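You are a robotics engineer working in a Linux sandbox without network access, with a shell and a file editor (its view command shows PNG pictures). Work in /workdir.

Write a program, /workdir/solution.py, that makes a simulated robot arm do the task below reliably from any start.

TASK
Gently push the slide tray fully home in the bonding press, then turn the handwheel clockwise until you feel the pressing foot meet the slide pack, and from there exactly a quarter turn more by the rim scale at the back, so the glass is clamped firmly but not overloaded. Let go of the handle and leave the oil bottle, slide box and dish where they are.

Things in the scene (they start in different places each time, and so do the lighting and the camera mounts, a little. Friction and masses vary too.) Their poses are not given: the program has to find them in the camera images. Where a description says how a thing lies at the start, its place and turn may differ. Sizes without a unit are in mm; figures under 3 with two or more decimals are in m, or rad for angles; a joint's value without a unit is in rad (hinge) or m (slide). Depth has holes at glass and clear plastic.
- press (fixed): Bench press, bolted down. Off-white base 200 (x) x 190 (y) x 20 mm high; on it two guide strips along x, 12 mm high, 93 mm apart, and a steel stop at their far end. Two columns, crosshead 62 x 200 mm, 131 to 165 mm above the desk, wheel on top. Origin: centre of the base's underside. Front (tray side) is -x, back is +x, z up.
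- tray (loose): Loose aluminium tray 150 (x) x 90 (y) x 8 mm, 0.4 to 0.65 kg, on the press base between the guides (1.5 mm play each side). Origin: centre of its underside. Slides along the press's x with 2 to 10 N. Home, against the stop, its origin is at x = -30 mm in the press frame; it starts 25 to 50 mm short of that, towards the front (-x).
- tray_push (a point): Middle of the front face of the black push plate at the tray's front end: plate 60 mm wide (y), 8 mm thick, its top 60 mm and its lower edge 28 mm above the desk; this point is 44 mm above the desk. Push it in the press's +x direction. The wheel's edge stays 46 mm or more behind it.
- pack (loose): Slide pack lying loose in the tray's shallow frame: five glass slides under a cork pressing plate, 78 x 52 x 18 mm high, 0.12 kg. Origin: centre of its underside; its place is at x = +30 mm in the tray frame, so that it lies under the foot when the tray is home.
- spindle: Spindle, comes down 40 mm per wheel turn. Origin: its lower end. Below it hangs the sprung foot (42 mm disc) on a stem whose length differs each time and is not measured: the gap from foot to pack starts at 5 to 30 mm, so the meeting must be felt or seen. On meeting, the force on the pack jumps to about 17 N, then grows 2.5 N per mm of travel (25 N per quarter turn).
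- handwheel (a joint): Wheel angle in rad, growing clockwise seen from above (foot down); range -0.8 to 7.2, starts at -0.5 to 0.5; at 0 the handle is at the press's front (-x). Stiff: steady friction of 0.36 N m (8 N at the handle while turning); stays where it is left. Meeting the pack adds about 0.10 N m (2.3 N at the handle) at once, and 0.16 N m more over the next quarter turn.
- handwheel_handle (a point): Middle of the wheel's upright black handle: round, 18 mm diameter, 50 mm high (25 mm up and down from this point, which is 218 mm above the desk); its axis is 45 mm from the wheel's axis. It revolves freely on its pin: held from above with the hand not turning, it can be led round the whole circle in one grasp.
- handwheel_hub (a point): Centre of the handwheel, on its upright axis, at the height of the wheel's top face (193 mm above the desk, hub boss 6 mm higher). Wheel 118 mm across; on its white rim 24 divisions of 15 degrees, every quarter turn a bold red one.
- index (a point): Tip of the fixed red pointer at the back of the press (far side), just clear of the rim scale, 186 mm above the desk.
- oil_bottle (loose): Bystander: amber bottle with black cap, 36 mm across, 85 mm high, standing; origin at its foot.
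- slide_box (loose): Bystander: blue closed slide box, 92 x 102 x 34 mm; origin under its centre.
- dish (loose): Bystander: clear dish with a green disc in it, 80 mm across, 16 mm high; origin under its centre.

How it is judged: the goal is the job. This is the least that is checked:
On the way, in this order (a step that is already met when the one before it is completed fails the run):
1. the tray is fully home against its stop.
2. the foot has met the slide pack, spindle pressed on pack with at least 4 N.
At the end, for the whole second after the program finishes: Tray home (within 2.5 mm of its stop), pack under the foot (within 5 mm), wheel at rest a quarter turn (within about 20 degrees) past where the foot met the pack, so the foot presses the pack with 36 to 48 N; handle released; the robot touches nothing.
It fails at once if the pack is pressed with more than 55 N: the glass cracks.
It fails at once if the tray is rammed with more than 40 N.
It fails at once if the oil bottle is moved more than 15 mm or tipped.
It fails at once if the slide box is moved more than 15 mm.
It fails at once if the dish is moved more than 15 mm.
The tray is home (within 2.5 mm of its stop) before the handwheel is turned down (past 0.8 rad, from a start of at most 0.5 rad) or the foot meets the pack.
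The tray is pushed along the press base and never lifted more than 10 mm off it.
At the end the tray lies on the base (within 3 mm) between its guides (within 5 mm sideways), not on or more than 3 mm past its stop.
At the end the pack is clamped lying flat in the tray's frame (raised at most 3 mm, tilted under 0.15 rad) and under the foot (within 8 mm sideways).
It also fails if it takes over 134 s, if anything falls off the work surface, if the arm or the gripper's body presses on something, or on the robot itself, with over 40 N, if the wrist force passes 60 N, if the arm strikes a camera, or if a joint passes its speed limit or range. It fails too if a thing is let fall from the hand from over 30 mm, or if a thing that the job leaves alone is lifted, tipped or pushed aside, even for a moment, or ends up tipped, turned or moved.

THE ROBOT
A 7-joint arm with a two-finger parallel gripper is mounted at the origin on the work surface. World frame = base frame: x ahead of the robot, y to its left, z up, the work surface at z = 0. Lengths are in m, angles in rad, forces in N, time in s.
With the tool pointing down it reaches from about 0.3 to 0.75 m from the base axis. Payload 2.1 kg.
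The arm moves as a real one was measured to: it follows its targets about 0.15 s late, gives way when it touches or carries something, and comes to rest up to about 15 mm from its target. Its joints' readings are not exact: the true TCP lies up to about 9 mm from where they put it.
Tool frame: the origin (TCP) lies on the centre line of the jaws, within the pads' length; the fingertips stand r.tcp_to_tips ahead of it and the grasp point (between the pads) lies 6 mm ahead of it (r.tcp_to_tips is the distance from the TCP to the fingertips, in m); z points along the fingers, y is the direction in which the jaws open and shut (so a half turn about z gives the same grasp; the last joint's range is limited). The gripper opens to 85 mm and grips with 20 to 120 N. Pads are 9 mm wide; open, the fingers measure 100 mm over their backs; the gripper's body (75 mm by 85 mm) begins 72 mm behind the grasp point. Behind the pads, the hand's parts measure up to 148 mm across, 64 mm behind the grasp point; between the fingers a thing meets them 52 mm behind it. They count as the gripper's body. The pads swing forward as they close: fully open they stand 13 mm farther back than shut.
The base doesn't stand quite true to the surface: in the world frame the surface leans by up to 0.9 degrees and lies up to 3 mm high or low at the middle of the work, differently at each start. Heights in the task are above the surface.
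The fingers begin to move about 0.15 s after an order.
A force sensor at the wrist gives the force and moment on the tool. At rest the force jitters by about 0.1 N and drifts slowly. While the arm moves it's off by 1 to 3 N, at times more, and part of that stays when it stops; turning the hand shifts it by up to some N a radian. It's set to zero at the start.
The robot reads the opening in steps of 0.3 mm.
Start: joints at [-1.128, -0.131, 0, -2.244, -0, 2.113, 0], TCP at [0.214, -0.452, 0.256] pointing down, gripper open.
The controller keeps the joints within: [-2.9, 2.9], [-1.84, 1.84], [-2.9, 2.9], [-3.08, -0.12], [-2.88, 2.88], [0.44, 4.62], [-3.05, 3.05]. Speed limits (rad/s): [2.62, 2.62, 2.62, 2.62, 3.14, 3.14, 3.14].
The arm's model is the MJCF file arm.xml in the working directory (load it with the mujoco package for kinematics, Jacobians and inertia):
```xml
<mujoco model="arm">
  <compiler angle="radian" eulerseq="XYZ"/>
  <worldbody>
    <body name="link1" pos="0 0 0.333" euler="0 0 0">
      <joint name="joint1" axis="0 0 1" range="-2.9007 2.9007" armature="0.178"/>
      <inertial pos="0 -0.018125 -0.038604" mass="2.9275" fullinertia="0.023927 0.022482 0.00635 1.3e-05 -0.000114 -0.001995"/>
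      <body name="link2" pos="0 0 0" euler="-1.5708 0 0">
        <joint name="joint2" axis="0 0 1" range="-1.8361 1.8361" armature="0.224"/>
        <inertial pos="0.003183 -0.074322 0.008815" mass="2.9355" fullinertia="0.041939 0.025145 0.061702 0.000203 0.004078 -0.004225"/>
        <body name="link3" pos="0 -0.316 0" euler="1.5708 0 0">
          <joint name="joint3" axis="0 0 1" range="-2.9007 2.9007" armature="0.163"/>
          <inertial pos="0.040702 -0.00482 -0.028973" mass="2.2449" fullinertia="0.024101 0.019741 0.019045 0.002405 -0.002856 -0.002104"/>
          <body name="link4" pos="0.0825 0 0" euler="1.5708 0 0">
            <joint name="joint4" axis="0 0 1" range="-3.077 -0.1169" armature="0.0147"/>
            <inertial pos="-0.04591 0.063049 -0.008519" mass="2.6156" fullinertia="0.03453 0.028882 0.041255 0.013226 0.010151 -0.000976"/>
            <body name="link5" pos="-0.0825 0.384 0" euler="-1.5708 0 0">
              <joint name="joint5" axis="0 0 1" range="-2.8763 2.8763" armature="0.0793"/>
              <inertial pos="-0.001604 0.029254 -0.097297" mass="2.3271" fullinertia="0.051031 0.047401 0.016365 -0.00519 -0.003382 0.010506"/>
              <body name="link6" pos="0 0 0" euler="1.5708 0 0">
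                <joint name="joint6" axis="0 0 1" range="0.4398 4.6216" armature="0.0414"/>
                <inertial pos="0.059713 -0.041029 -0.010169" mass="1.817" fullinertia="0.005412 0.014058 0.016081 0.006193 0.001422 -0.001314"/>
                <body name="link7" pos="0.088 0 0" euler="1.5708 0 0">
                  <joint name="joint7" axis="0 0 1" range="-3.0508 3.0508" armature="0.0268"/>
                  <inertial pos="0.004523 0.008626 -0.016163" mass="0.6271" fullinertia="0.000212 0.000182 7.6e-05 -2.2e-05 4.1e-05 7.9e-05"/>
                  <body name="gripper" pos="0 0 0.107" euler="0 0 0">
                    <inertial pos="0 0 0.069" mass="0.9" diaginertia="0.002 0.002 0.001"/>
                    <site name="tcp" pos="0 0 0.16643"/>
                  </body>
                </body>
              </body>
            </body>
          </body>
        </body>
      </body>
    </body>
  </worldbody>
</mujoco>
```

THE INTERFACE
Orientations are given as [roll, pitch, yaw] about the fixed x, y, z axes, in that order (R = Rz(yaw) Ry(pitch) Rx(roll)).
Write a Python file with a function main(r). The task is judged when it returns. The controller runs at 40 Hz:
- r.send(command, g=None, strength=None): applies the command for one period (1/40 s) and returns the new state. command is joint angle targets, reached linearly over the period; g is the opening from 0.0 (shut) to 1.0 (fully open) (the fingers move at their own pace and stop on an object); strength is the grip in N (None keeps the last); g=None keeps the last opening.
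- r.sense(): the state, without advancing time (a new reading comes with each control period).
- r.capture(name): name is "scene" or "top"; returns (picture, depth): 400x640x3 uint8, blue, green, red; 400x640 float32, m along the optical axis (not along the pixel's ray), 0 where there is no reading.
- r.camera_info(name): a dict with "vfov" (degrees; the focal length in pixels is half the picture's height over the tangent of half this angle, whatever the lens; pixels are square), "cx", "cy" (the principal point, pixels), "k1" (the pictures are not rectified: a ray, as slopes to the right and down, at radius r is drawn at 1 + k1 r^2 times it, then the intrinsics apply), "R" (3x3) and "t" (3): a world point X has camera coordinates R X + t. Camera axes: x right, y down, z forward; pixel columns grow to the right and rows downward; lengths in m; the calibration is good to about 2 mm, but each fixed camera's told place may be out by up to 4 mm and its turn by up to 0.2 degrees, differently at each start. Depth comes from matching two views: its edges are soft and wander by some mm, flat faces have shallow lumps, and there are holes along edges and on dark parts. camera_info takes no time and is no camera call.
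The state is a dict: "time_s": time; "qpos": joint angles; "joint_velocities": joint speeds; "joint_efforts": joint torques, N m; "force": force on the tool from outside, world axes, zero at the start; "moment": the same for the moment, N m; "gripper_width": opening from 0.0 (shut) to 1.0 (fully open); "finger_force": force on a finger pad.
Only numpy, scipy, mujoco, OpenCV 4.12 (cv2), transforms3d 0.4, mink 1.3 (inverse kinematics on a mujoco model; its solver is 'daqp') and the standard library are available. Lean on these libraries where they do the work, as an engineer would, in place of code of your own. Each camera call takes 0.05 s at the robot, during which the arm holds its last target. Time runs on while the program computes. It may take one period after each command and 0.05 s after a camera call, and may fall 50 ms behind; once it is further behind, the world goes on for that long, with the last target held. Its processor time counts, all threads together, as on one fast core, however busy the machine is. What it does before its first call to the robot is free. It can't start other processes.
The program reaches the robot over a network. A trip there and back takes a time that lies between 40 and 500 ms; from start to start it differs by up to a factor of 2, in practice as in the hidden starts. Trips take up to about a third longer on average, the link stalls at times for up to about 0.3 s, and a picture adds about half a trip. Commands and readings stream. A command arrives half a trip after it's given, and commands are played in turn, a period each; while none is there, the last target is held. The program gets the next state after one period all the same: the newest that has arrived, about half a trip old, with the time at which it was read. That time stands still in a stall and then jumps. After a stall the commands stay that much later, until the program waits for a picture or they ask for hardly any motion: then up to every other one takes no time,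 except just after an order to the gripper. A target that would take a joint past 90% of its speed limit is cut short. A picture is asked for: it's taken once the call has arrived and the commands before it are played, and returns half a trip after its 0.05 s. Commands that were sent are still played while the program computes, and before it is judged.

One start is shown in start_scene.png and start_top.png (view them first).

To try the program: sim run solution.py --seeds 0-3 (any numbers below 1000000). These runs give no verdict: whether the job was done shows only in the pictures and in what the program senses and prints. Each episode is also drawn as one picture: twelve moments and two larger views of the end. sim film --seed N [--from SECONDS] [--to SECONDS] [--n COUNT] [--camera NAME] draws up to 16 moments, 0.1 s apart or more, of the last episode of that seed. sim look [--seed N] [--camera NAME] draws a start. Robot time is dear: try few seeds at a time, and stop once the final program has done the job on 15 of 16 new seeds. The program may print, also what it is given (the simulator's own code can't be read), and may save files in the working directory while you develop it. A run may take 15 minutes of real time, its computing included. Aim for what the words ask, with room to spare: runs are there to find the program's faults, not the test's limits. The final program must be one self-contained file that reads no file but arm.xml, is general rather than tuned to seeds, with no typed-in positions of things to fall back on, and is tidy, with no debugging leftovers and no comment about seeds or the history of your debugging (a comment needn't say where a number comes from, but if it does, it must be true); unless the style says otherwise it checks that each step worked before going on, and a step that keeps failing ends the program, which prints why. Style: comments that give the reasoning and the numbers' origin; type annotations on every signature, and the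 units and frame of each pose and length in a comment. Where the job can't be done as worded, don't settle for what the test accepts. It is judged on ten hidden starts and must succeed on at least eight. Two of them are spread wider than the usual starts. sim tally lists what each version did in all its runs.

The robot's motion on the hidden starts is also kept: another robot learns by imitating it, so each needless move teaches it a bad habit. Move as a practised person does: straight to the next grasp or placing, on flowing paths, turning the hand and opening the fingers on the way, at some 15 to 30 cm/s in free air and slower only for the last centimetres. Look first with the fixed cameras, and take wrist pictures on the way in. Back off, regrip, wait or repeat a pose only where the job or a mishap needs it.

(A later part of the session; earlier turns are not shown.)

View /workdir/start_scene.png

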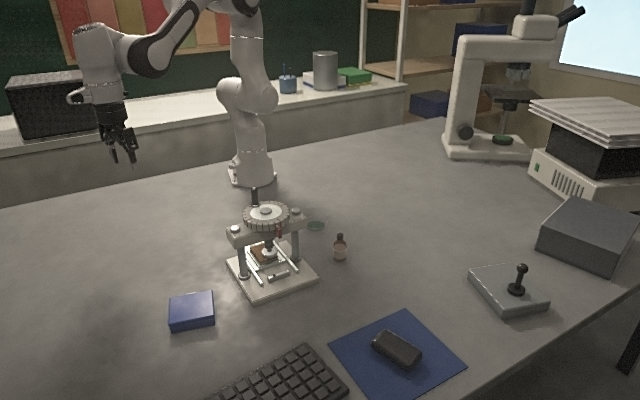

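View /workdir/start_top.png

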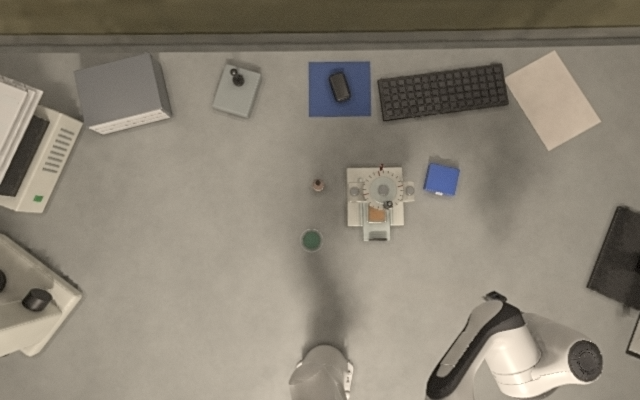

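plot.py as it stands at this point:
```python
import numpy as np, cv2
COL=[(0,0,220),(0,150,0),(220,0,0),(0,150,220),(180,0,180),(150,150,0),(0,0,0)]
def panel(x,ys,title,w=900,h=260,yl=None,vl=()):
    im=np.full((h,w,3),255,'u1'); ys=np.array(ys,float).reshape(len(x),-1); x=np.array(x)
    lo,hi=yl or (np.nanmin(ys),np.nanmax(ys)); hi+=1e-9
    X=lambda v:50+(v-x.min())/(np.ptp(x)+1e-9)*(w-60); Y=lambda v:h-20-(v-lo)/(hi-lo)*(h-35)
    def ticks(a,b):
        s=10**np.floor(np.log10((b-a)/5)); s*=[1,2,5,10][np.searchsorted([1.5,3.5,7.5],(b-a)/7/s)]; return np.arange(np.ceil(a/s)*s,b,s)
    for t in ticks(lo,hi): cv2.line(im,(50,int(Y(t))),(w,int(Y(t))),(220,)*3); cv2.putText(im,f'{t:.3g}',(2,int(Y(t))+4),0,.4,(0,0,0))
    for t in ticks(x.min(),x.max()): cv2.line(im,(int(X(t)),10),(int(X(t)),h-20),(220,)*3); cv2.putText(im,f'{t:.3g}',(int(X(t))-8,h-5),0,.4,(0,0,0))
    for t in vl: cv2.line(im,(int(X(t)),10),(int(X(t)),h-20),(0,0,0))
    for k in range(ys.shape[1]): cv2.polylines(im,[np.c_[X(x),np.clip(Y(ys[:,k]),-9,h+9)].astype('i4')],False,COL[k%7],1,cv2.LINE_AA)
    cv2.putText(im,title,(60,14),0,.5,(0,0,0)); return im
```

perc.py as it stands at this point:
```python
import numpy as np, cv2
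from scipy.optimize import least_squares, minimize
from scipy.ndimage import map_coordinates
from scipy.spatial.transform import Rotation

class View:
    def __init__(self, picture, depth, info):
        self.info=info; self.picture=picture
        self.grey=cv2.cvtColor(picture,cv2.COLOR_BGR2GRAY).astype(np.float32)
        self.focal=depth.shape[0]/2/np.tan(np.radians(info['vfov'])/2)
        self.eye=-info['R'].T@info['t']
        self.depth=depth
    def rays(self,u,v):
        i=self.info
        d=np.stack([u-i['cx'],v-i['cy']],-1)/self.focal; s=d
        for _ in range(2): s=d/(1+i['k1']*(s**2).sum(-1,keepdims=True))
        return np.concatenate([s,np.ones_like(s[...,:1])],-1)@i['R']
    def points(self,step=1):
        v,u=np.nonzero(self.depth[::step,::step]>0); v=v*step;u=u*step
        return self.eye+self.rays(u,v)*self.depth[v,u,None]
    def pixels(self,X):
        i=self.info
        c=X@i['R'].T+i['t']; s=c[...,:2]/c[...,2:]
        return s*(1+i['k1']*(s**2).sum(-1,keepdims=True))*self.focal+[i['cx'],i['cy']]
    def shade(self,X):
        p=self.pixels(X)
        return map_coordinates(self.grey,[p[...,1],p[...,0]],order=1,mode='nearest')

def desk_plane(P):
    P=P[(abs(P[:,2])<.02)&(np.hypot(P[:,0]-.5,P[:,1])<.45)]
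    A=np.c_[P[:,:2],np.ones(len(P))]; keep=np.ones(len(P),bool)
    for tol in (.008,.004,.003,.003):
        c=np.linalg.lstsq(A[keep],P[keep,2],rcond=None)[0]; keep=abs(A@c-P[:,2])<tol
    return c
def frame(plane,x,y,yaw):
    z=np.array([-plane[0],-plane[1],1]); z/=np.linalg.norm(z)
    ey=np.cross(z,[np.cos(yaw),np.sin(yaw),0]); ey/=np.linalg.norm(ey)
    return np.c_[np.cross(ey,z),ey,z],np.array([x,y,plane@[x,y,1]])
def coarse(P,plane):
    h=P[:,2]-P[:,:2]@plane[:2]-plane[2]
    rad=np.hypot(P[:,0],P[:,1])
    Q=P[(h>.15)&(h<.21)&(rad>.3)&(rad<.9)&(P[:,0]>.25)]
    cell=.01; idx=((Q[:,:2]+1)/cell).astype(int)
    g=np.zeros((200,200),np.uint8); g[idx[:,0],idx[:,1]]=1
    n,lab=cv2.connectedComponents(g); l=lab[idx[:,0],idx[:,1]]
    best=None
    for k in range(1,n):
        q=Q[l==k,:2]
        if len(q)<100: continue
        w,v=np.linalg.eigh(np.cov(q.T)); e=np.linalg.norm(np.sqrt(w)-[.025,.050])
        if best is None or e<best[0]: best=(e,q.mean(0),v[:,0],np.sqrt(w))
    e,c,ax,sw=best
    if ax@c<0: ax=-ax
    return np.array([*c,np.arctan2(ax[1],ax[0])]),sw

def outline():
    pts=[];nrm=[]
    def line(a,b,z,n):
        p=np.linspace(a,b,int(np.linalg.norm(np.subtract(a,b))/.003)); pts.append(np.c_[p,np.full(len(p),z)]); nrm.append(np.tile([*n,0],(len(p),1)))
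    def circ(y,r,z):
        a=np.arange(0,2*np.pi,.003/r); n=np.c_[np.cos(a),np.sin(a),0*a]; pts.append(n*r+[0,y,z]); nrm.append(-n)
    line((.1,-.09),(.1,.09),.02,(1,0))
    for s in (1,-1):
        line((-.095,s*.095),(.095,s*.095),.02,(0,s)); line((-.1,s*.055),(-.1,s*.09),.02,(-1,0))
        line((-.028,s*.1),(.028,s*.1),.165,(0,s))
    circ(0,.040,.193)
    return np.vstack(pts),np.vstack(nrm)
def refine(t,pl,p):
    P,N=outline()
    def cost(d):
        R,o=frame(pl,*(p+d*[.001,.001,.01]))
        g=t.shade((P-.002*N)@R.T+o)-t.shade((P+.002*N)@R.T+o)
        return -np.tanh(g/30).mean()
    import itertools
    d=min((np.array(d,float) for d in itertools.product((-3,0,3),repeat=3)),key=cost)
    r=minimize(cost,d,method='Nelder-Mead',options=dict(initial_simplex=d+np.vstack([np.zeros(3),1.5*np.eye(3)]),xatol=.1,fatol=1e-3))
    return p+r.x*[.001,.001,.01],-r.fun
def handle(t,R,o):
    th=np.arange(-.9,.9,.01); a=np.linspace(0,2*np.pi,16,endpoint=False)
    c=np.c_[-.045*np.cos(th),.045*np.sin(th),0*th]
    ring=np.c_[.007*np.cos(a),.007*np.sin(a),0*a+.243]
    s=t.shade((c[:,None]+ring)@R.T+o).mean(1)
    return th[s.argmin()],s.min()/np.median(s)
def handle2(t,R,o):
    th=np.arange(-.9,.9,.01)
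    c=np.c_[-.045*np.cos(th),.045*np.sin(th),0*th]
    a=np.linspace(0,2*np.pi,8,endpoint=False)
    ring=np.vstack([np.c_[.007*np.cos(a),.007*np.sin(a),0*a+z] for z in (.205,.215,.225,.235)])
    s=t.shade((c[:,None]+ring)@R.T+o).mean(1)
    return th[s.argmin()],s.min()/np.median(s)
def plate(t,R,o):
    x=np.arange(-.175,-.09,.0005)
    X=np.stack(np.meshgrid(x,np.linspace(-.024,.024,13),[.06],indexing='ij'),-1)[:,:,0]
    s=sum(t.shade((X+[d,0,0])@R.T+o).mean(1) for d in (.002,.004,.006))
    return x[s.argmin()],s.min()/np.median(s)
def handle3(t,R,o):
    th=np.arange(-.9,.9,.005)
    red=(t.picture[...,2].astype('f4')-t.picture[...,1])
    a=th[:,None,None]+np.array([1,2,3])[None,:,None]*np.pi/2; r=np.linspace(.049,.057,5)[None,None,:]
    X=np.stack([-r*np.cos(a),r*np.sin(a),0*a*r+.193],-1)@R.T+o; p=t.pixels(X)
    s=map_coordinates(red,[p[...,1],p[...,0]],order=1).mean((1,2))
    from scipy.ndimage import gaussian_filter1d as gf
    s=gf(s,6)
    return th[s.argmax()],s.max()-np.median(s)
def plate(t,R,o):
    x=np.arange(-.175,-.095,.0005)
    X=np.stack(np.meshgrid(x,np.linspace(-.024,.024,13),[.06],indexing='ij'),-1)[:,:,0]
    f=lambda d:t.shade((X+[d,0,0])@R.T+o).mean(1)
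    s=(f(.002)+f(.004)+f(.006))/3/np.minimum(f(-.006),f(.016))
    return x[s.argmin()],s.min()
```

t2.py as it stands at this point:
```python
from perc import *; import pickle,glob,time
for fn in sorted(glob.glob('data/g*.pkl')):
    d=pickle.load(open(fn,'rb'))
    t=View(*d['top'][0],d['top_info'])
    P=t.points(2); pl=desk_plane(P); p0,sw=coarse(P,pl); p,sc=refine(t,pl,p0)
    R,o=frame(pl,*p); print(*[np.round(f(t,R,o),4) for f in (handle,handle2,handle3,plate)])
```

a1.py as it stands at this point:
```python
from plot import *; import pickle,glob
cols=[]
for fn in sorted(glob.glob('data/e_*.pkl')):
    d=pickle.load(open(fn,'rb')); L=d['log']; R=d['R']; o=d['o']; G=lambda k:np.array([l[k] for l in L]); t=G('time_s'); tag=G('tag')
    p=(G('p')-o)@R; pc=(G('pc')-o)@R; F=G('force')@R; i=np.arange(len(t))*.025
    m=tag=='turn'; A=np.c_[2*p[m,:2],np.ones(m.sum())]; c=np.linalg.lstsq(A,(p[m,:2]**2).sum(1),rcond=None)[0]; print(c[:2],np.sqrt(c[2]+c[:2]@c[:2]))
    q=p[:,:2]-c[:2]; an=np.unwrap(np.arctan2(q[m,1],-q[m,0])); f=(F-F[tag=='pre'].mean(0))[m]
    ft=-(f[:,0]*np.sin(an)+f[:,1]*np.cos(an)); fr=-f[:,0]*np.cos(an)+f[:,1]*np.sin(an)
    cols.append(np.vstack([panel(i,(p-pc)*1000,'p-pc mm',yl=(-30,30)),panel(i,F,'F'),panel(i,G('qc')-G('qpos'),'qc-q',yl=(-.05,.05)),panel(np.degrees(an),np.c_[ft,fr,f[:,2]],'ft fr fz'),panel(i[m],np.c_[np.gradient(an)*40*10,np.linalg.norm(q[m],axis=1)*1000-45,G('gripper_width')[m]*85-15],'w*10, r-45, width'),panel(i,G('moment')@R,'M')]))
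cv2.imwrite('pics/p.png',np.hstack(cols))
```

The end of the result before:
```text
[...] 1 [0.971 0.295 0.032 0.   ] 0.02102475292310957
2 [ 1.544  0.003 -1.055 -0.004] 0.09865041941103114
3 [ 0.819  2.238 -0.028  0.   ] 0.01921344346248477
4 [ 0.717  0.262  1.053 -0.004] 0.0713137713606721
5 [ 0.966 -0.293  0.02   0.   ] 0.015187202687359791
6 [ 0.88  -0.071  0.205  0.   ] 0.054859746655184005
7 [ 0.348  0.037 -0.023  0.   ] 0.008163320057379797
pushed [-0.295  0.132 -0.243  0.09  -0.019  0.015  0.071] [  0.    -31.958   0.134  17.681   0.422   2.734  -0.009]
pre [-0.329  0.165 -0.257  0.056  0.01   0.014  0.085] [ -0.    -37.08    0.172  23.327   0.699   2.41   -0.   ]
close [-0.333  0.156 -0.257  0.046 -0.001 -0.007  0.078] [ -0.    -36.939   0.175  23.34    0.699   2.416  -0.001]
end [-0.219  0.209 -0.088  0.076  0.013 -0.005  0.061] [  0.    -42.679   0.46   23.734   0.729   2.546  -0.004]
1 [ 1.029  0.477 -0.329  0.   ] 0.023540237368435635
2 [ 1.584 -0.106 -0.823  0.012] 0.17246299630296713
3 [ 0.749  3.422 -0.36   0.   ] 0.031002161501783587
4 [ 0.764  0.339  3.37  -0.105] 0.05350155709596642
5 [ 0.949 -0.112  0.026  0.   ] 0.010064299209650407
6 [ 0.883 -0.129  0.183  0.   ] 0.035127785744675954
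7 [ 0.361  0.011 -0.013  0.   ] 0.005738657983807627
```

```bash
cd /workdir; cat > solution.py <<'E'
"""Push the slide tray home, then wind the press down to a quarter turn past contact.

One picture from the top camera gives the press, the wheel's angle and the push plate.
The shut fingertips push the tray until it stalls on its stop. That touch also shows how
far arm and camera disagree along the press, which is the direction in which the 9 mm pads
could miss the handle. The handle is then led round in one grasp while the force along its
circle is matched against the step and ramp that the pack must cause.

Units: m, rad, N, s. Frames: "world" is the robot's base frame; "press" has its origin under
the centre of the press base, x from the tray side to the back, z up along the wheel's axis.
Wheel angles grow clockwise seen from above and are 0 with the handle at the front.
"""
from dataclasses import dataclass
from itertools import product
from typing import Any

import cv2
import mink
import mujoco
import numpy as np
from scipy.interpolate import BPoly
from scipy.ndimage import gaussian_filter1d, map_coordinates
from scipy.optimize import least_squares, minimize
from scipy.spatial.transform import Rotation, Slerp

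Array = np.ndarray
DT = 1 / 40  # s, control period

# The press, from the task's description (m, press frame).
BASE_HALF_X, BASE_HALF_Y, BASE_TOP = 0.100, 0.095, 0.020
HEAD_HALF_Y, HEAD_TOP = 0.100, 0.165
WHEEL_TOP = 0.193
CRANK = 0.045  # wheel's axis to handle's axis
PLATE_TOP, PUSH_HEIGHT = 0.060, 0.044
PLATE_HOME = -0.105  # x of the plate's front face: tray origin at -30 mm, less half of 150 mm
WEB_RADIUS = 0.040  # grey disc inside the white rim, measured in top pictures
PAD_HALF_WIDTH = 0.0045

# The load at the handle, from the task's description (N).
WHEEL_FRICTION = 8.0
MEETING_STEP = 2.3
CLAMP_RISE = 0.16 / CRANK  # added over the quarter turn after the meeting
QUARTER = np.pi / 2

# The arm's servo, fitted to logged joint efforts: a spring and damper in each joint, and
# another pair acting on the flange (three translations, three rotations).
JOINT_STIFFNESS = np.diag([40.0, 30, 50, 25, 35, 25, 10])  # N m/rad
JOINT_DAMPING = np.diag([4.0, 6, 5, 5, 3, 2, 1])  # N m s/rad
FLANGE_STIFFNESS = np.diag([750.0] * 3 + [15.0] * 3)  # N/m, N m/rad
FLANGE_DAMPING = np.diag([37.0] * 3 + [2.0] * 3)  # N s/m, N m s/rad
# From the same logs (N m): dry friction, and the part of the weight left to the springs.
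JOINT_FRICTION = np.array([1.0, 1.56, 0.82, 0.73, 0.95, 0.87, 0.35])
JOINT_BIAS = np.array([0.1, -1.4, 0.0, 0.8, 0.0, 0.16, -0.1])

# Motion.
TRAVEL_SPEED = 0.28  # m/s in free air
PUSH_SPEED, SEAT_SPEED = 0.04, 0.015  # m/s, sliding the tray and meeting its stop
TURN_SPEED = 0.8  # rad/s; 0.5 s of link delay is then 23 degrees, well inside the quarter turn
PUSH_LEAN = 0.2  # rad; leaning the hand back keeps the wrist clear of wheel and handle
SEATED_FORCE = 13.0  # N; the tray slides with 10 N at most
FORCE_LIMIT = 32.0  # N; more than any step needs, less than the 40 N that rams the tray
MISMATCH = 0.018  # m; arm (9 mm) and camera (4 mm and 0.2 degrees at 1.2 m) at their worst
GRIP_HEIGHT = 0.209  # m, shut fingertips in the press frame: 16 mm over the wheel, 34 mm of handle
OPENING = 0.7  # 60 mm: 21 mm to each side of the handle, more than MISMATCH
GRIP_FORCE = 80.0  # N; friction alone carries the load across the pads, up to 14 N


class StepFailed(Exception):
    """A step did not work and going on would be unsafe."""


@dataclass
class Press:
    """The press frame: axes (columns) and origin (m) in the world frame."""

    axes: Array
    origin: Array

    def world(self, points: Array | list) -> Array:
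        """Press-frame points (m) in the world frame."""
        return np.asarray(points) @ self.axes.T + self.origin

    def local(self, points: Array) -> Array:
        """World points (m) in the press frame."""
        return (points - self.origin) @ self.axes

    def hand(self, lean: float) -> Array:
        """World rotation of a hand with its jaws along press y, leaning back by `lean` rad."""
        return self.axes @ Rotation.from_euler("xy", [np.pi, -lean]).as_matrix()


def spoke(angle: Array | float) -> Array:
    """Unit vector from the hub outwards at a wheel angle (rad), in the press frame."""
    return np.stack([-np.cos(angle), np.sin(angle), np.zeros_like(angle)], axis=-1)


def smoothstep(x: Array | float) -> Array:
    """Rises from 0 to 1 over 0 <= x <= 1, without a kink at either end."""
    x = np.clip(x, 0.0, 1.0)
    return x * x * (3 - 2 * x)


# ---------------------------------------------------------------------------- seeing


class View:
    """One picture from a fixed camera, with its calibration."""

    def __init__(self, picture: Array, depth: Array, info: dict) -> None:
        self.depth = depth  # m along the optical axis
        self.grey = cv2.cvtColor(picture, cv2.COLOR_BGR2GRAY).astype(np.float32)
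        self.redness = picture[..., 2].astype(np.float32) - picture[..., 1]
        focal = depth.shape[0] / 2 / np.tan(np.radians(info["vfov"]) / 2)
        self.matrix = np.array([[focal, 0, info["cx"]], [0, focal, info["cy"]], [0, 0, 1]])
        self.distortion = np.array([info["k1"], 0.0, 0.0, 0.0])
        self.rotation, self.shift = np.asarray(info["R"]), np.asarray(info["t"])

    def cloud(self) -> Array:
        """World points (m) of every second pixel that has a depth."""
        rows, cols = 2 * np.array(np.nonzero(self.depth[::2, ::2]))
        pixels = np.c_[cols, rows].astype(float)[:, None]
        slopes = cv2.undistortPoints(pixels, self.matrix, self.distortion)[:, 0]
        points = np.c_[slopes, np.ones(len(slopes))] * self.depth[rows, cols, None]
        return (points - self.shift) @ self.rotation

    def sample(self, image: Array, points: Array) -> Array:
        """Values of `image` where the world points (m, shape (..., 3)) are drawn."""
        seen = points @ self.rotation.T + self.shift
        slopes = seen[..., :2] / seen[..., 2:]
        drawn = slopes * (1 + self.distortion[0] * (slopes**2).sum(-1, keepdims=True))
        pixels = drawn * self.matrix[0, 0] + self.matrix[:2, 2]
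        return map_coordinates(image, [pixels[..., 1], pixels[..., 0]], order=1, mode="nearest")


def fit_desk(cloud: Array) -> Array:
    """The desk as z = a x + b y + c (m, world). Its lean moves the handle by up to 3 mm."""
    near = cloud[(np.abs(cloud[:, 2]) < 0.02) & (np.hypot(cloud[:, 0], cloud[:, 1]) < 0.95)
                 & (cloud[:, 0] > 0.1)]
    terms = np.c_[near[:, :2], np.ones(len(near))]
    on_desk = np.ones(len(near), bool)
    for tolerance in (0.008, 0.004, 0.003, 0.003):  # m, closing in on the depth's own lumps
        desk = np.linalg.lstsq(terms[on_desk], near[on_desk, 2], rcond=None)[0]
        on_desk = np.abs(terms @ desk - near[:, 2]) < tolerance
    return desk


def press_on_desk(desk: Array, pose: Array) -> Press:
    """The frame of a press standing on the desk at pose = world x, y (m) and yaw (rad)."""
    x, y, yaw = pose
    up = np.array([-desk[0], -desk[1], 1.0])
    up /= np.linalg.norm(up)
    left = np.cross(up, [np.cos(yaw), np.sin(yaw), 0.0])
    left /= np.linalg.norm(left)
    return Press(np.c_[np.cross(left, up), left, up], np.array([x, y, desk @ [x, y, 1.0]]))


def rough_pose(cloud: Array, desk: Array) -> Array:
    """World x, y (m) and yaw (rad) of the patch of depth shaped like crosshead and wheel."""
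    height = cloud[:, 2] - cloud[:, :2] @ desk[:2] - desk[2]
    reach = np.hypot(cloud[:, 0], cloud[:, 1])
    tall = cloud[(height > HEAD_TOP - 0.015) & (height < WHEEL_TOP + 0.017)
                 & (reach > 0.3) & (reach < 0.9), :2]
    cells = tuple(((tall + 1.0) / 0.01).astype(int).T)  # 10 mm cells over +-1 m
    grid = np.zeros((200, 200), np.uint8)
    grid[cells] = 1
    count, labels = cv2.connectedComponents(grid)
    # Seen from above, the two together have standard deviations of about 25 and 48 mm.
    best_error, pose = 0.010, None
    for label in range(1, count):
        patch = tall[labels[cells] == label]
        if len(patch) < 100:
            continue
        variances, directions = np.linalg.eigh(np.cov(patch.T))
        error = np.linalg.norm(np.sqrt(variances) - [0.025, 0.048])
        if error < best_error:
            centre = patch.mean(0)
            # The tray side faces the robot; finding the push plate there confirms it.
            back = directions[:, 0] * np.sign(directions[:, 0] @ centre)
            best_error, pose = error, np.array([*centre, np.arctan2(back[1], back[0])])
    if pose is None:
        raise StepFailed("nothing shaped like the press is in the top picture")
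    return pose


def press_edges() -> tuple[Array, Array]:
    """Points (m, press frame) on edges seen from above, and normals towards the darker side."""
    along = np.linspace(-1, 1, 60)
    edges = [(BASE_HALF_X, 0.09 * along, BASE_TOP, [1, 0, 0])]
    for side in (-1, 1):
        edges += [(0.095 * along, side * BASE_HALF_Y, BASE_TOP, [0, side, 0]),
                  (-BASE_HALF_X, side * np.linspace(0.055, 0.09, 12), BASE_TOP, [-1, 0, 0]),
                  (0.028 * along[::3], side * HEAD_HALF_Y, HEAD_TOP, [0, side, 0])]
    ring = spoke(np.linspace(0, 2 * np.pi, 80, endpoint=False))
    edges.append((WEB_RADIUS * ring[:, 0], WEB_RADIUS * ring[:, 1], WHEEL_TOP, -ring))
    points = [np.stack(np.broadcast_arrays(x, y, z), axis=-1) for x, y, z, _ in edges]
    normals = [np.broadcast_to(edge[3], p.shape) for edge, p in zip(edges, points)]
    return np.vstack(points), np.vstack(normals)


def find_press(view: View) -> Press:
    """Place the press by depth, then by the picture's edges, which wander less."""
    cloud = view.cloud()
    desk = fit_desk(cloud)
    rough = rough_pose(cloud, desk)
    points, normals = press_edges()
    sides = np.stack([points - 0.002 * normals, points + 0.002 * normals])
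    unit = np.array([0.001, 0.001, 0.01])  # m, m, rad: each moves the base's edge by 1 mm

    def mismatch(change: Array) -> float:
        light, dark = view.sample(view.grey, press_on_desk(desk, rough + change * unit).world(sides))
        return -np.tanh((light - dark) / 30).mean()  # saturates, so no one shadow can win

    start = min((np.array(c) for c in product((-3.0, 0.0, 3.0), repeat=3)), key=mismatch)
    simplex = start + np.vstack([np.zeros(3), 1.5 * np.eye(3)])
    fit = minimize(mismatch, start, method="Nelder-Mead",
                   options={"initial_simplex": simplex, "xatol": 0.1, "fatol": 1e-3})
    return press_on_desk(desk, rough + fit.x * unit)


def find_wheel_angle(view: View, press: Press) -> float:
    """The wheel's angle (rad): roughly from the black handle, finely from the red marks."""
    angles = np.arange(-0.9, 0.9, 0.005)  # the wheel starts within +-0.5
    around = 0.007 * spoke(np.linspace(0, 2 * np.pi, 8, endpoint=False))  # m, inside the handle
    body = np.vstack([around + [0, 0, WHEEL_TOP + rise] for rise in (0.012, 0.022, 0.032, 0.042)])
    shade = view.sample(view.grey, press.world(CRANK * spoke(angles)[:, None] + body)).mean(1)
    if shade.min() > 0.85 * np.median(shade):
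        raise StepFailed("the handle is not to be seen on the wheel")
    # The handle hides the mark at its own angle, so the other three are used.
    marks = spoke(angles[:, None] + QUARTER * np.arange(1, 4))
    radii = np.linspace(0.049, 0.057, 5)[:, None, None, None]  # m, on the white rim
    red = view.sample(view.redness, press.world(radii * marks + [0, 0, WHEEL_TOP])).mean((0, 2))
    red = gaussian_filter1d(red, 6)
    near = np.abs(angles - angles[shade.argmin()]) < 0.25
    return float(angles[near][red[near].argmax()])


def find_plate(view: View, press: Press) -> float:
    """Press x (m) of the push plate's front face: a dark bar with light on both sides."""
    faces = PLATE_HOME - np.arange(0.0, 0.07, 0.0005)  # it starts 25 to 50 mm short of home
    top = np.stack(np.broadcast_arrays(faces[:, None], np.linspace(-0.024, 0.024, 13), PLATE_TOP), -1)
    before, *bar, behind = (view.sample(view.grey, press.world(top + [dx, 0, 0])).mean(1)
                            for dx in (-0.006, 0.002, 0.004, 0.006, 0.016))
    contrast = np.mean(bar, axis=0) / np.maximum(np.minimum(before, behind), 1.0)
    if contrast.min() > 0.92:
        raise StepFailed("the tray's push plate is not to be seen")
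    return float(faces[contrast.argmin()])


def survey(r: Any) -> tuple[Press, float, float]:
    """The press, the wheel's angle (rad) and the push plate's press x (m)."""
    for attempts_left in (2, 1, 0):
        view = View(*r.capture("top"), r.camera_info("top"))
        try:
            press = find_press(view)
            return press, find_wheel_angle(view, press), find_plate(view, press)
        except StepFailed:
            if not attempts_left:
                raise


# ---------------------------------------------------------------------------- moving


class Arm:
    """Leads the shut fingertips' point along paths, making up for the soft servo.

    Left alone the servo sticks up to 15 mm short and yields about 1 mm per N, and the link
    is too slow to cure that by feedback. So each target is set ahead of the wanted pose by
    just the spring stretch that friction, damping, inertia and the expected load will take.
    """

    def __init__(self, r: Any) -> None:
        self.r = r
        self.model = mujoco.MjModel.from_xml_path("arm.xml")
        self.plan = mink.Configuration(self.model)
        self.data = mujoco.MjData(self.model)
        self.reach_task = mink.FrameTask("tcp", "site", position_cost=1.0, orientation_cost=0.5)
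        # Joint 3 stays at 0, which keeps the elbow up and takes up the spare freedom.
        self.elbow_task = mink.PostureTask(self.model, cost=[0, 0, 0.1, 0, 0, 0, 0])
        self.elbow_task.set_target(np.zeros(7))
        self.read(r.sense())
        self.plan.update(self.state["qpos"])
        self.aim, self.aim_rotation = self.tip, self.rotation  # last wanted pose, world (m)
        self.speeds = np.zeros(7)  # rad/s, planned
        self.lead = np.zeros(7)  # rad, target less planned angle

    def read(self, state: dict) -> None:
        """Keep a state, with the world pose of the fingertips (m) that its joints give."""
        self.state = state
        self.data.qpos[:] = state["qpos"]
        mujoco.mj_kinematics(self.model, self.data)
        tcp = self.data.site("tcp")
        self.rotation = tcp.xmat.reshape(3, 3).copy()
        self.tip = tcp.xpos + self.r.tcp_to_tips * self.rotation[:, 2]

    def spring_stretch(self, speeds: Array, load: Array) -> Array:
        """Joint offsets (rad) that drive the plan at `speeds` and exert `load` (N, world)."""
        model, data = self.model, self.plan.data
        flange, tcp = np.zeros((6, 7)), np.zeros((3, 7))
        mujoco.mj_jacBody(model, data, flange[:3], flange[3:], model.body("gripper").id)
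        mujoco.mj_jacSite(model, data, tcp, None, model.site("tcp").id)
        inertial = np.zeros(7)
        mujoco.mj_makeM(model, data)
        mujoco.mj_mulM(model, data, inertial, (speeds - self.speeds) / DT)
        torque = (inertial + (JOINT_DAMPING + flange.T @ FLANGE_DAMPING @ flange) @ speeds
                  + JOINT_FRICTION * np.tanh(speeds / 0.01) + JOINT_BIAS + tcp.T @ load)
        return np.linalg.solve(JOINT_STIFFNESS + flange.T @ FLANGE_STIFFNESS @ flange, torque)

    def step(self, tip: Array, rotation: Array, load: Array | None = None,
             opening: float | None = None, grip: float | None = None) -> None:
        """One period towards a world pose (m), exerting `load` (N, world) on what is held."""
        self.aim, self.aim_rotation = tip, rotation
        before = self.plan.q
        self.reach_task.set_target(mink.SE3.from_rotation_and_translation(
            mink.SO3.from_matrix(rotation), tip - self.r.tcp_to_tips * rotation[:, 2]))
        for _ in range(2):
            change = mink.solve_ik(self.plan, [self.reach_task, self.elbow_task], 1.0, "daqp", 1e-5)
            self.plan.integrate_inplace(change, 1.0)
        speeds = (self.plan.q - before) / DT
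        stretch = self.spring_stretch(speeds, np.zeros(3) if load is None else load)
        self.speeds = speeds
        self.lead += 0.4 * (stretch - self.lead)  # rounds off the jumps at friction reversals
        self.read(self.r.send(self.plan.q + self.lead, opening, grip))

    def hold(self, duration: float, opening: float | None = None) -> Array:
        """Keep the pose for `duration` s; returns the mean force (N, world) of its last 0.2 s."""
        forces = []
        for _ in range(round(duration / DT)):
            self.step(self.aim, self.aim_rotation, opening=opening)
            forces.append(self.state["force"])
        return np.mean(forces[-8:], axis=0)

    def glide(self, controls: Array | list, rotation: Array, speed: float = TRAVEL_SPEED,
              end_speed: float = 0.0, opening: float | None = None) -> Array:
        """Follow a Bezier curve from the last pose through world control points (m).

        The hand turns to `rotation` on the way, and the fingers get their order a third of
        the way along. Returns the median force (N, world) of the last 0.4 s.
        """
        curve = BPoly(np.vstack([self.aim, controls])[:, None], [0, 1])(np.linspace(0, 1, 2000))
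        distances = np.r_[0, np.cumsum(np.linalg.norm(np.diff(curve, axis=0), axis=1))]
        length = distances[-1]
        rise, fall = 0.5, 0.9  # s to get up to speed and to slow down
        if length < speed * (rise + fall) / 2:
            rise = fall = 0.35
        duration = max(rise + fall, (length - end_speed * fall / 2) / speed + (rise + fall) / 2)
        times = np.arange(DT, duration + DT, DT)
        speeds = speed * smoothstep(times / rise)
        speeds += (end_speed - speeds) * smoothstep((times - duration) / fall + 1)
        turn = Slerp([0, 1], Rotation.from_matrix([self.aim_rotation, rotation]))
        forces = []
        for share in np.cumsum(speeds) / speeds.sum():
            tip = np.array([np.interp(share * length, distances, axis) for axis in curve.T])
            self.step(tip, turn(smoothstep(share / 0.9)).as_matrix(),
                      opening=opening if share > 1 / 3 else None)
            forces.append(self.state["force"])
            if np.linalg.norm(forces[-1]) > FORCE_LIMIT:
                raise StepFailed("the hand ran into something")
        return np.median(forces[-16:], axis=0)


# ---------------------------------------------------------------------------- the job


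def push_tray_home(arm: Arm, press: Press, plate: float) -> float:
    """Push the plate, at press x = `plate` (m), until the tray stalls on its stop.

    Returns how far behind the camera's press (m along press x) the arm finds the real one.
    """
    hand = press.hand(PUSH_LEAN)
    edge = PAD_HALF_WIDTH * np.cos(PUSH_LEAN)  # m from the tips' centre to their leading edge
    home = PLATE_HOME - edge
    x = plate - edge - MISMATCH
    # Swing round the base well above the 85 mm bottle, and come down just before the plate.
    above = press.world([x - 0.03, 0, 0.26])
    swing = (arm.aim + above) / 2
    swing[:2] *= np.hypot(*arm.aim[:2]) / np.hypot(*swing[:2])
    descent = press.world([[x - 0.04, 0, 0.12], [x - 0.04, 0, PUSH_HEIGHT], [x, 0, PUSH_HEIGHT]])
    idle = arm.glide(np.vstack([swing, above, descent]), hand, end_speed=PUSH_SPEED, opening=0.0)

    reached = []  # m, press x of the tips in each reading
    # The servo yields about 1 mm per N, so the aim must run that far past the stop.
    while x < home + MISMATCH + 0.025:
        x += DT * np.interp(x, [home - MISMATCH, home - 0.008], [PUSH_SPEED, SEAT_SPEED])
        arm.step(press.world([x, 0, PUSH_HEIGHT]), hand)
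        reached.append(press.local(arm.tip)[0])
        force = (idle - arm.state["force"]) @ press.axes[:, 0]
        stalled = np.ptp(reached[-8:]) < 0.001  # sliding freely would make it 2.6 mm
        if force > FORCE_LIMIT or (force > SEATED_FORCE and stalled):
            offset = reached[-1] - home
            if abs(offset) > MISMATCH:
                raise StepFailed(f"the tray stalled {1000 * offset:+.0f} mm from its stop")
            arm.glide([press.world([reached[-1], 0, PUSH_HEIGHT])], hand, speed=0.06)
            return offset
    raise StepFailed("the tray's stop was never felt")


def grasp_handle(arm: Arm, press: Press, angle: float) -> Array:
    """Rise before the wheel, slip the open fingers round the handle at `angle` (rad), close.

    Returns the force reading (N, world) of the free hand, the zero for the turn.
    """
    hand = press.hand(0.0)
    goal = CRANK * spoke(angle) + [0, 0, GRIP_HEIGHT]  # m, press frame
    # Backing off before rising keeps the pads from dragging the plate upwards.
    front = PLATE_HOME - 0.04
    arm.glide(press.world([[front, 0, PUSH_HEIGHT], [front + 0.02, 0, 0.15],
                           [front, goal[1], GRIP_HEIGHT + 0.05],
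                           [goal[0] - 0.04, goal[1], GRIP_HEIGHT + 0.02], goal]),
              hand, speed=0.22, opening=OPENING)
    idle = arm.hold(0.6)  # the readings of the arrival take this long to come back
    for _ in range(3):
        # Along the jaws the grasp centres itself; across the pads and in height it cannot.
        error = (goal - press.local(arm.tip)) * [1, 0, 1]
        if abs(error[0]) < 0.002 and abs(error[2]) < 0.004:
            break
        arm.glide([arm.aim + press.axes @ error], hand)
        idle = arm.hold(0.5)

    # A slow, light closing lets the arm be drawn onto the handle without a knock.
    for opening in np.linspace(OPENING, 0.0, 28):
        arm.step(arm.aim, hand, opening=opening, grip=20.0)
    for _ in range(60):
        arm.step(arm.aim, hand, grip=GRIP_FORCE)
        if arm.state["finger_force"] > 0.7 * GRIP_FORCE:
            break
    check_grip(arm)
    return idle


def check_grip(arm: Arm) -> None:
    """The 18 mm handle, squeezed, reads as about 15 mm."""
    width = 0.085 * arm.state["gripper_width"]
    if not 0.011 < width < 0.022:
        raise StepFailed(f"the handle is not between the pads (opening {1000 * width:.0f} mm)")


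def pack_load(past: Array | float) -> Array:
    """Force (N) that the pack adds at the handle, `past` rad after the meeting."""
    return np.where(past > 0, MEETING_STEP + CLAMP_RISE * past / QUARTER, 0.0)


class Crank:
    """What the hand has felt of the wheel: its centre, its angle and where the foot met."""

    SPACING = np.radians(1.5)  # rad between kept readings, so that a pause counts only once
    RUN_IN = np.radians(8)  # rad in which the load is still building up

    def __init__(self, place: Array, angle: float) -> None:
        """`place`: the held handle (m, press frame); `angle`: its angle as seen (rad)."""
        self.start = self.angle = self.meeting = angle
        self.hub = self.first_hub = place - CRANK * spoke(angle)  # m, press frame
        self.places, self.forces = [place], [np.zeros(3)]
        self.strength = 0.0  # size of the felt step and ramp, as a share of the expected

    def feel(self, place: Array, force: Array) -> None:
        """Take in the handle's place (m) and the force put on it (N), both in the press frame."""
        x, y, _ = place - self.hub
        self.angle = np.unwrap([self.angle, np.arctan2(y, -x)])[1]
        if (place - self.places[-1]) @ spoke(self.angle + QUARTER) > CRANK * self.SPACING:
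            self.places.append(place)
            self.forces.append(force)
            self.fit_hub()
            self.fit_meeting()

    def fit_hub(self) -> None:
        """The held hand traces the true circle; the first guess only steadies a short arc."""
        places = np.array(self.places)[:, :2]

        def misfit(hub: Array) -> Array:
            return np.r_[np.linalg.norm(places - hub, axis=1) - CRANK, 0.4 * (hub - self.first_hub[:2])]

        self.hub = np.r_[least_squares(misfit, self.hub[:2], method="lm").x, self.hub[2]]

    def fit_meeting(self) -> None:
        """Find the meeting angle that best explains all the force along the circle so far.

        The model is friction, plus a fixed sensor offset (a sine round the circle), plus
        pack_load. Until the foot meets, the best candidate is simply the newest angle; a
        bump that looks like the step is dropped again when no ramp follows it.
        """
        spokes = np.array(self.places) - self.hub
        angles = np.unwrap(np.arctan2(spokes[:, 1], -spokes[:, 0]))
        along = (np.array(self.forces) * spoke(angles + QUARTER)).sum(1) - WHEEL_FRICTION
        steady = angles > angles[0] + self.RUN_IN
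        angles, along = angles[steady], along[steady]
        if len(angles) < 8:
            self.meeting = self.angle
            return
        smooth = np.c_[np.ones(len(angles)), np.cos(angles), np.sin(angles)]
        # The ridge says that friction and offsets are within a few N of nominal.
        remove = np.eye(len(angles)) - smooth @ np.linalg.solve(
            smooth.T @ smooth + np.diag([0.1, 0.5, 0.5]), smooth.T)
        candidates = angles[6:]
        loads = pack_load(angles - candidates[:, None])
        filtered = loads @ remove
        match, size = filtered @ along, (filtered * loads).sum(1)
        best = np.argmax(2 * match - size)  # the drop in the sum of squares
        self.meeting = candidates[best] + self.SPACING / 2
        self.strength = match[best] / max(size[best], 1e-9)


def clamp(arm: Arm, press: Press, angle: float, idle: Array) -> Crank:
    """Lead the handle from `angle` (rad) to a quarter turn past the meeting.

    `idle` is the force reading (N, world) of the free hand.
    """
    hand = arm.rotation  # the grasp has set the hand true to the handle
    crank = Crank(press.local(arm.tip), angle)
    hub = press.local(arm.aim) - CRANK * spoke(angle)  # m, press frame; eased onto crank.hub
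    slack = Slerp([0, 1], Rotation.from_matrix([arm.aim_rotation, hand]))
    speed, load = 0.0, np.zeros(3)
    braking = 1.2  # rad/s^2
    for tick in range(round(30 / DT)):
        goal = crank.meeting + QUARTER
        if crank.angle > goal - np.radians(3):
            break
        # The largest gap, 30 mm at 40 mm a turn, closes in three quarter turns.
        if crank.meeting > crank.start + 3 * QUARTER + 0.5:
            raise StepFailed("the foot was not felt to meet the pack")
        # Brake towards the goal, then creep until the readings show the wheel there too.
        allowed = np.clip(np.sqrt(2 * braking * max(goal - angle, 0.0)), 0.08, TURN_SPEED)
        speed = min(speed + 2.0 * DT, allowed)
        angle += speed * DT
        hub += 0.1 * (crank.hub - hub)
        onset = smoothstep(tick * DT / 0.4)
        # The meeting only counts as load once a few readings stand behind it.
        met = crank.angle - crank.meeting > 4 * Crank.SPACING
        effort = WHEEL_FRICTION + (pack_load(angle - crank.meeting) if met else 0.0)
        load += 0.25 * (onset * effort * press.axes @ spoke(angle + QUARTER) - load)
        arm.step(press.world(hub + CRANK * spoke(angle)), slack(onset).as_matrix(), load)
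        force = (idle - arm.state["force"]) @ press.axes
        crank.feel(press.local(arm.tip), force)
        check_grip(arm)
        if np.linalg.norm(force) > FORCE_LIMIT or angle - crank.angle > 1.2:
            raise StepFailed("the wheel does not follow the hand")
    else:
        raise StepFailed("the wheel never reached its goal")
    if crank.strength < 0.5:
        raise StepFailed("the force at the handle did not rise as a clamped pack makes it")
    return crank


def let_go(arm: Arm, press: Press) -> None:
    """Relax the arm where the hand really is, so that it does not spring; open; lift clear."""
    arm.glide([arm.tip], arm.rotation)
    for _ in range(80):
        arm.hold(DT, opening=OPENING)
        if arm.state["gripper_width"] > OPENING / 2:
            break
    else:
        raise StepFailed("the fingers did not open")
    arm.glide([arm.aim + 0.08 * press.axes[:, 2]], arm.aim_rotation, speed=0.18)


def main(r: Any) -> None:
    """Do the job, or stop and say which step failed."""
    try:
        press, angle, plate = survey(r)
        arm = Arm(r)
        offset = push_tray_home(arm, press, plate)
        press = Press(press.axes, press.world([offset, 0, 0]))
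        idle = grasp_handle(arm, press, angle)
        try:
            crank = clamp(arm, press, angle, idle)
        finally:
            let_go(arm, press)
        print(f"Clamped: the foot met the pack at {np.degrees(crank.meeting):.0f} degrees, "
              f"the wheel went {np.degrees(crank.angle - crank.meeting):.0f} degrees further.")
    except StepFailed as failure:
        print(f"Stopped: {failure}.")
E
cat > tail.py <<'E'

import pickle as _pk
_main=main; _L=[]; _D={}; _tag=['']
def _wrap(name):
    f=globals()[name]
    def g(*a,**k):
        _tag[0]=name; t=len(_L); out=f(*a,**k); _D[name]=out; return out
    globals()[name]=g
for _n in ('survey','push_tray_home','grasp_handle','clamp','let_go'): _wrap(_n)
_step=Arm.step
def _s(self,tip,rot,load=None,opening=None,grip=None):
    _step(self,tip,rot,load,opening,grip); _L.append(dict(self.state,aim=tip.copy(),Ra=rot,tip=self.tip,R=self.rotation,qr=self.plan.q,qc=self.plan.q+self.lead,tag=_tag[0]))
Arm.step=_s
_V=View.__init__
def _v(self,*a): _D['view']=a; _V(self,*a)
View.__init__=_v
def main(r):
    try: _main(r)
    finally:
        p,a,x=_D['survey']; c=_D.get('clamp')
        end=r.capture('scene')
        print('press',p.origin.round(3),round(float(np.arctan2(p.axes[1,0],p.axes[0,0])),2),'angle',round(a,2),'plate',round(x,4),'offset',round(_D.get('push_tray_home',9),4),'strength',c and round(c.strength,2),'hub',c and c.hub.round(4))
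        _pk.dump(dict(log=_L,R=p.axes,o=p.origin,angle=a,plate=x,offset=_D.get('push_tray_home'),idle=_D.get('grasp_handle'),crank=c and vars(c),view=_D['view'],end=end,si=r.camera_info('scene')),open(f'runs/r_{p.origin[0]:.3f}_{p.origin[1]:.3f}.pkl','wb'))
E
mkdir -p runs; cat > t3.py <<'E'
import solution as S,pickle,glob,numpy as np,time
class R:
    tcp_to_tips=.025
    def __init__(s,d): s.d=d; s.st=dict(d['s']); s.Q=[]
    def capture(s,n): return s.d[n][0]
    def camera_info(s,n): return s.d[n+'_info']
    def sense(s): return s.st
    def send(s,q,g=None,st=None): s.Q.append(q); s.st=dict(s.st,qpos=s.arm.plan.q); s.P.append(s.press.local(s.arm.aim)); return s.st
from plot import *
ims=[]
for fn in sorted(glob.glob('data/g*.pkl')):
    r=R(pickle.load(open(fn,'rb'))); t=time.time(); p,a,x=S.survey(r); print(p.origin.round(4),a,x,time.time()-t)
    r.press=p; r.P=[]; r.arm=arm=S.Arm(r); t=time.time()
    try: S.push_tray_home(arm,p,x)
    except S.StepFailed as e: print(e,len(r.Q),(time.time()-t)/len(r.Q))
    arm.glide([p.world([-.11,0,.044])],p.hand(.2)); n=len(r.P)
    try: S.grasp_handle(arm,p,a)
    except S.StepFailed as e: print(e)
    P=np.array(r.P); Q=np.array(r.Q); print(abs(np.diff(Q,axis=0)).max(0).round(3)*40,Q.min(0).round(2),Q.max(0).round(2))
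    if len(ims)<2: i=np.arange(len(P))*.025; ims.append(np.vstack([panel(i,Q,'q'),panel(i[1:],np.diff(Q,axis=0)*40,'qd'),panel(i,P,'P'),panel(P[n:,0],P[n:,2],'rise'),panel(P[:n,1],P[:n,2],'z vs y')]))
cv2.imwrite('pics/p.png',np.hstack(ims))
E
python t3.py
```

View /workdir/pics/p.png

```text
[ 0.6084 -0.066  -0.0021] 0.3800000000000011 -0.154 0.025618791580200195
the tray's stop was never felt 305 0.0003494387767353996
the handle is not between the pads (opening 85 mm)
[0.6  0.88 0.2  1.16 0.84 1.16 0.92] [-1.12 -0.52 -0.02 -2.87 -0.02  2.09 -0.53] [-0.08  0.24  0.01 -2.06  0.35  3.03  0.08]
[ 0.5666  0.2193 -0.0048] 0.4550000000000013 -0.147 0.031084060668945312
the tray's stop was never felt 329 0.0003581641292861892
the handle is not between the pads (opening 85 mm)
[0.76 0.88 0.24 1.08 0.64 1.12 0.68] [-1.13 -0.66 -0.02 -2.85 -0.14  2.04 -0.1 ] [ 0.43  0.24  0.01 -2.    0.06  2.99  0.27]
[0.6448 0.0017 0.0044] -0.17999999999999938 -0.14100000000000001 0.03045368194580078
the tray's stop was never felt 310 0.0003592691113871913
the handle is not between the pads (opening 85 mm)
[0.68 0.8  0.24 1.12 0.76 1.04 0.88] [-1.12 -0.49 -0.02 -2.71 -0.27  2.03  0.  ] [ 0.11  0.3   0.01 -1.9   0.04  2.93  0.59]
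[ 0.6321 -0.137   0.0056] 0.08500000000000085 -0.1355 0.03234553337097168
the tray's stop was never felt 288 0.0003589110241995917
the handle is not between the pads (opening 85 mm)
[0.64 0.8  0.16 1.16 0.48 1.12 0.52] [-1.12 -0.42 -0.02 -2.71 -0.08  2.01  0.  ] [-0.17  0.3   0.01 -1.87  0.04  2.94  0.18]
[5.898e-01 2.590e-02 3.000e-04] 0.1650000000000008 -0.1525 0.031260013580322266
the tray's stop was never felt 319 0.00036316680310288194
the handle is not between the pads (opening 85 mm)
[0.72 0.88 0.24 1.16 0.76 1.16 0.76] [-1.12 -0.64 -0.02 -2.91 -0.24  2.06  0.  ] [ 0.14  0.19  0.01 -2.1   0.04  3.01  0.47]
[ 0.6283 -0.065   0.0039] -0.004999999999999227 -0.14 0.030385255813598633
the tray's stop was never felt 301 0.0003633831822594931
the handle is not between the pads (opening 85 mm)
[0.68 0.8  0.24 1.12 0.72 1.08 0.72] [-1.13 -0.48 -0.02 -2.75 -0.22  2.01  0.  ] [-0.03  0.27  0.01 -1.92  0.02  2.93  0.41]
```

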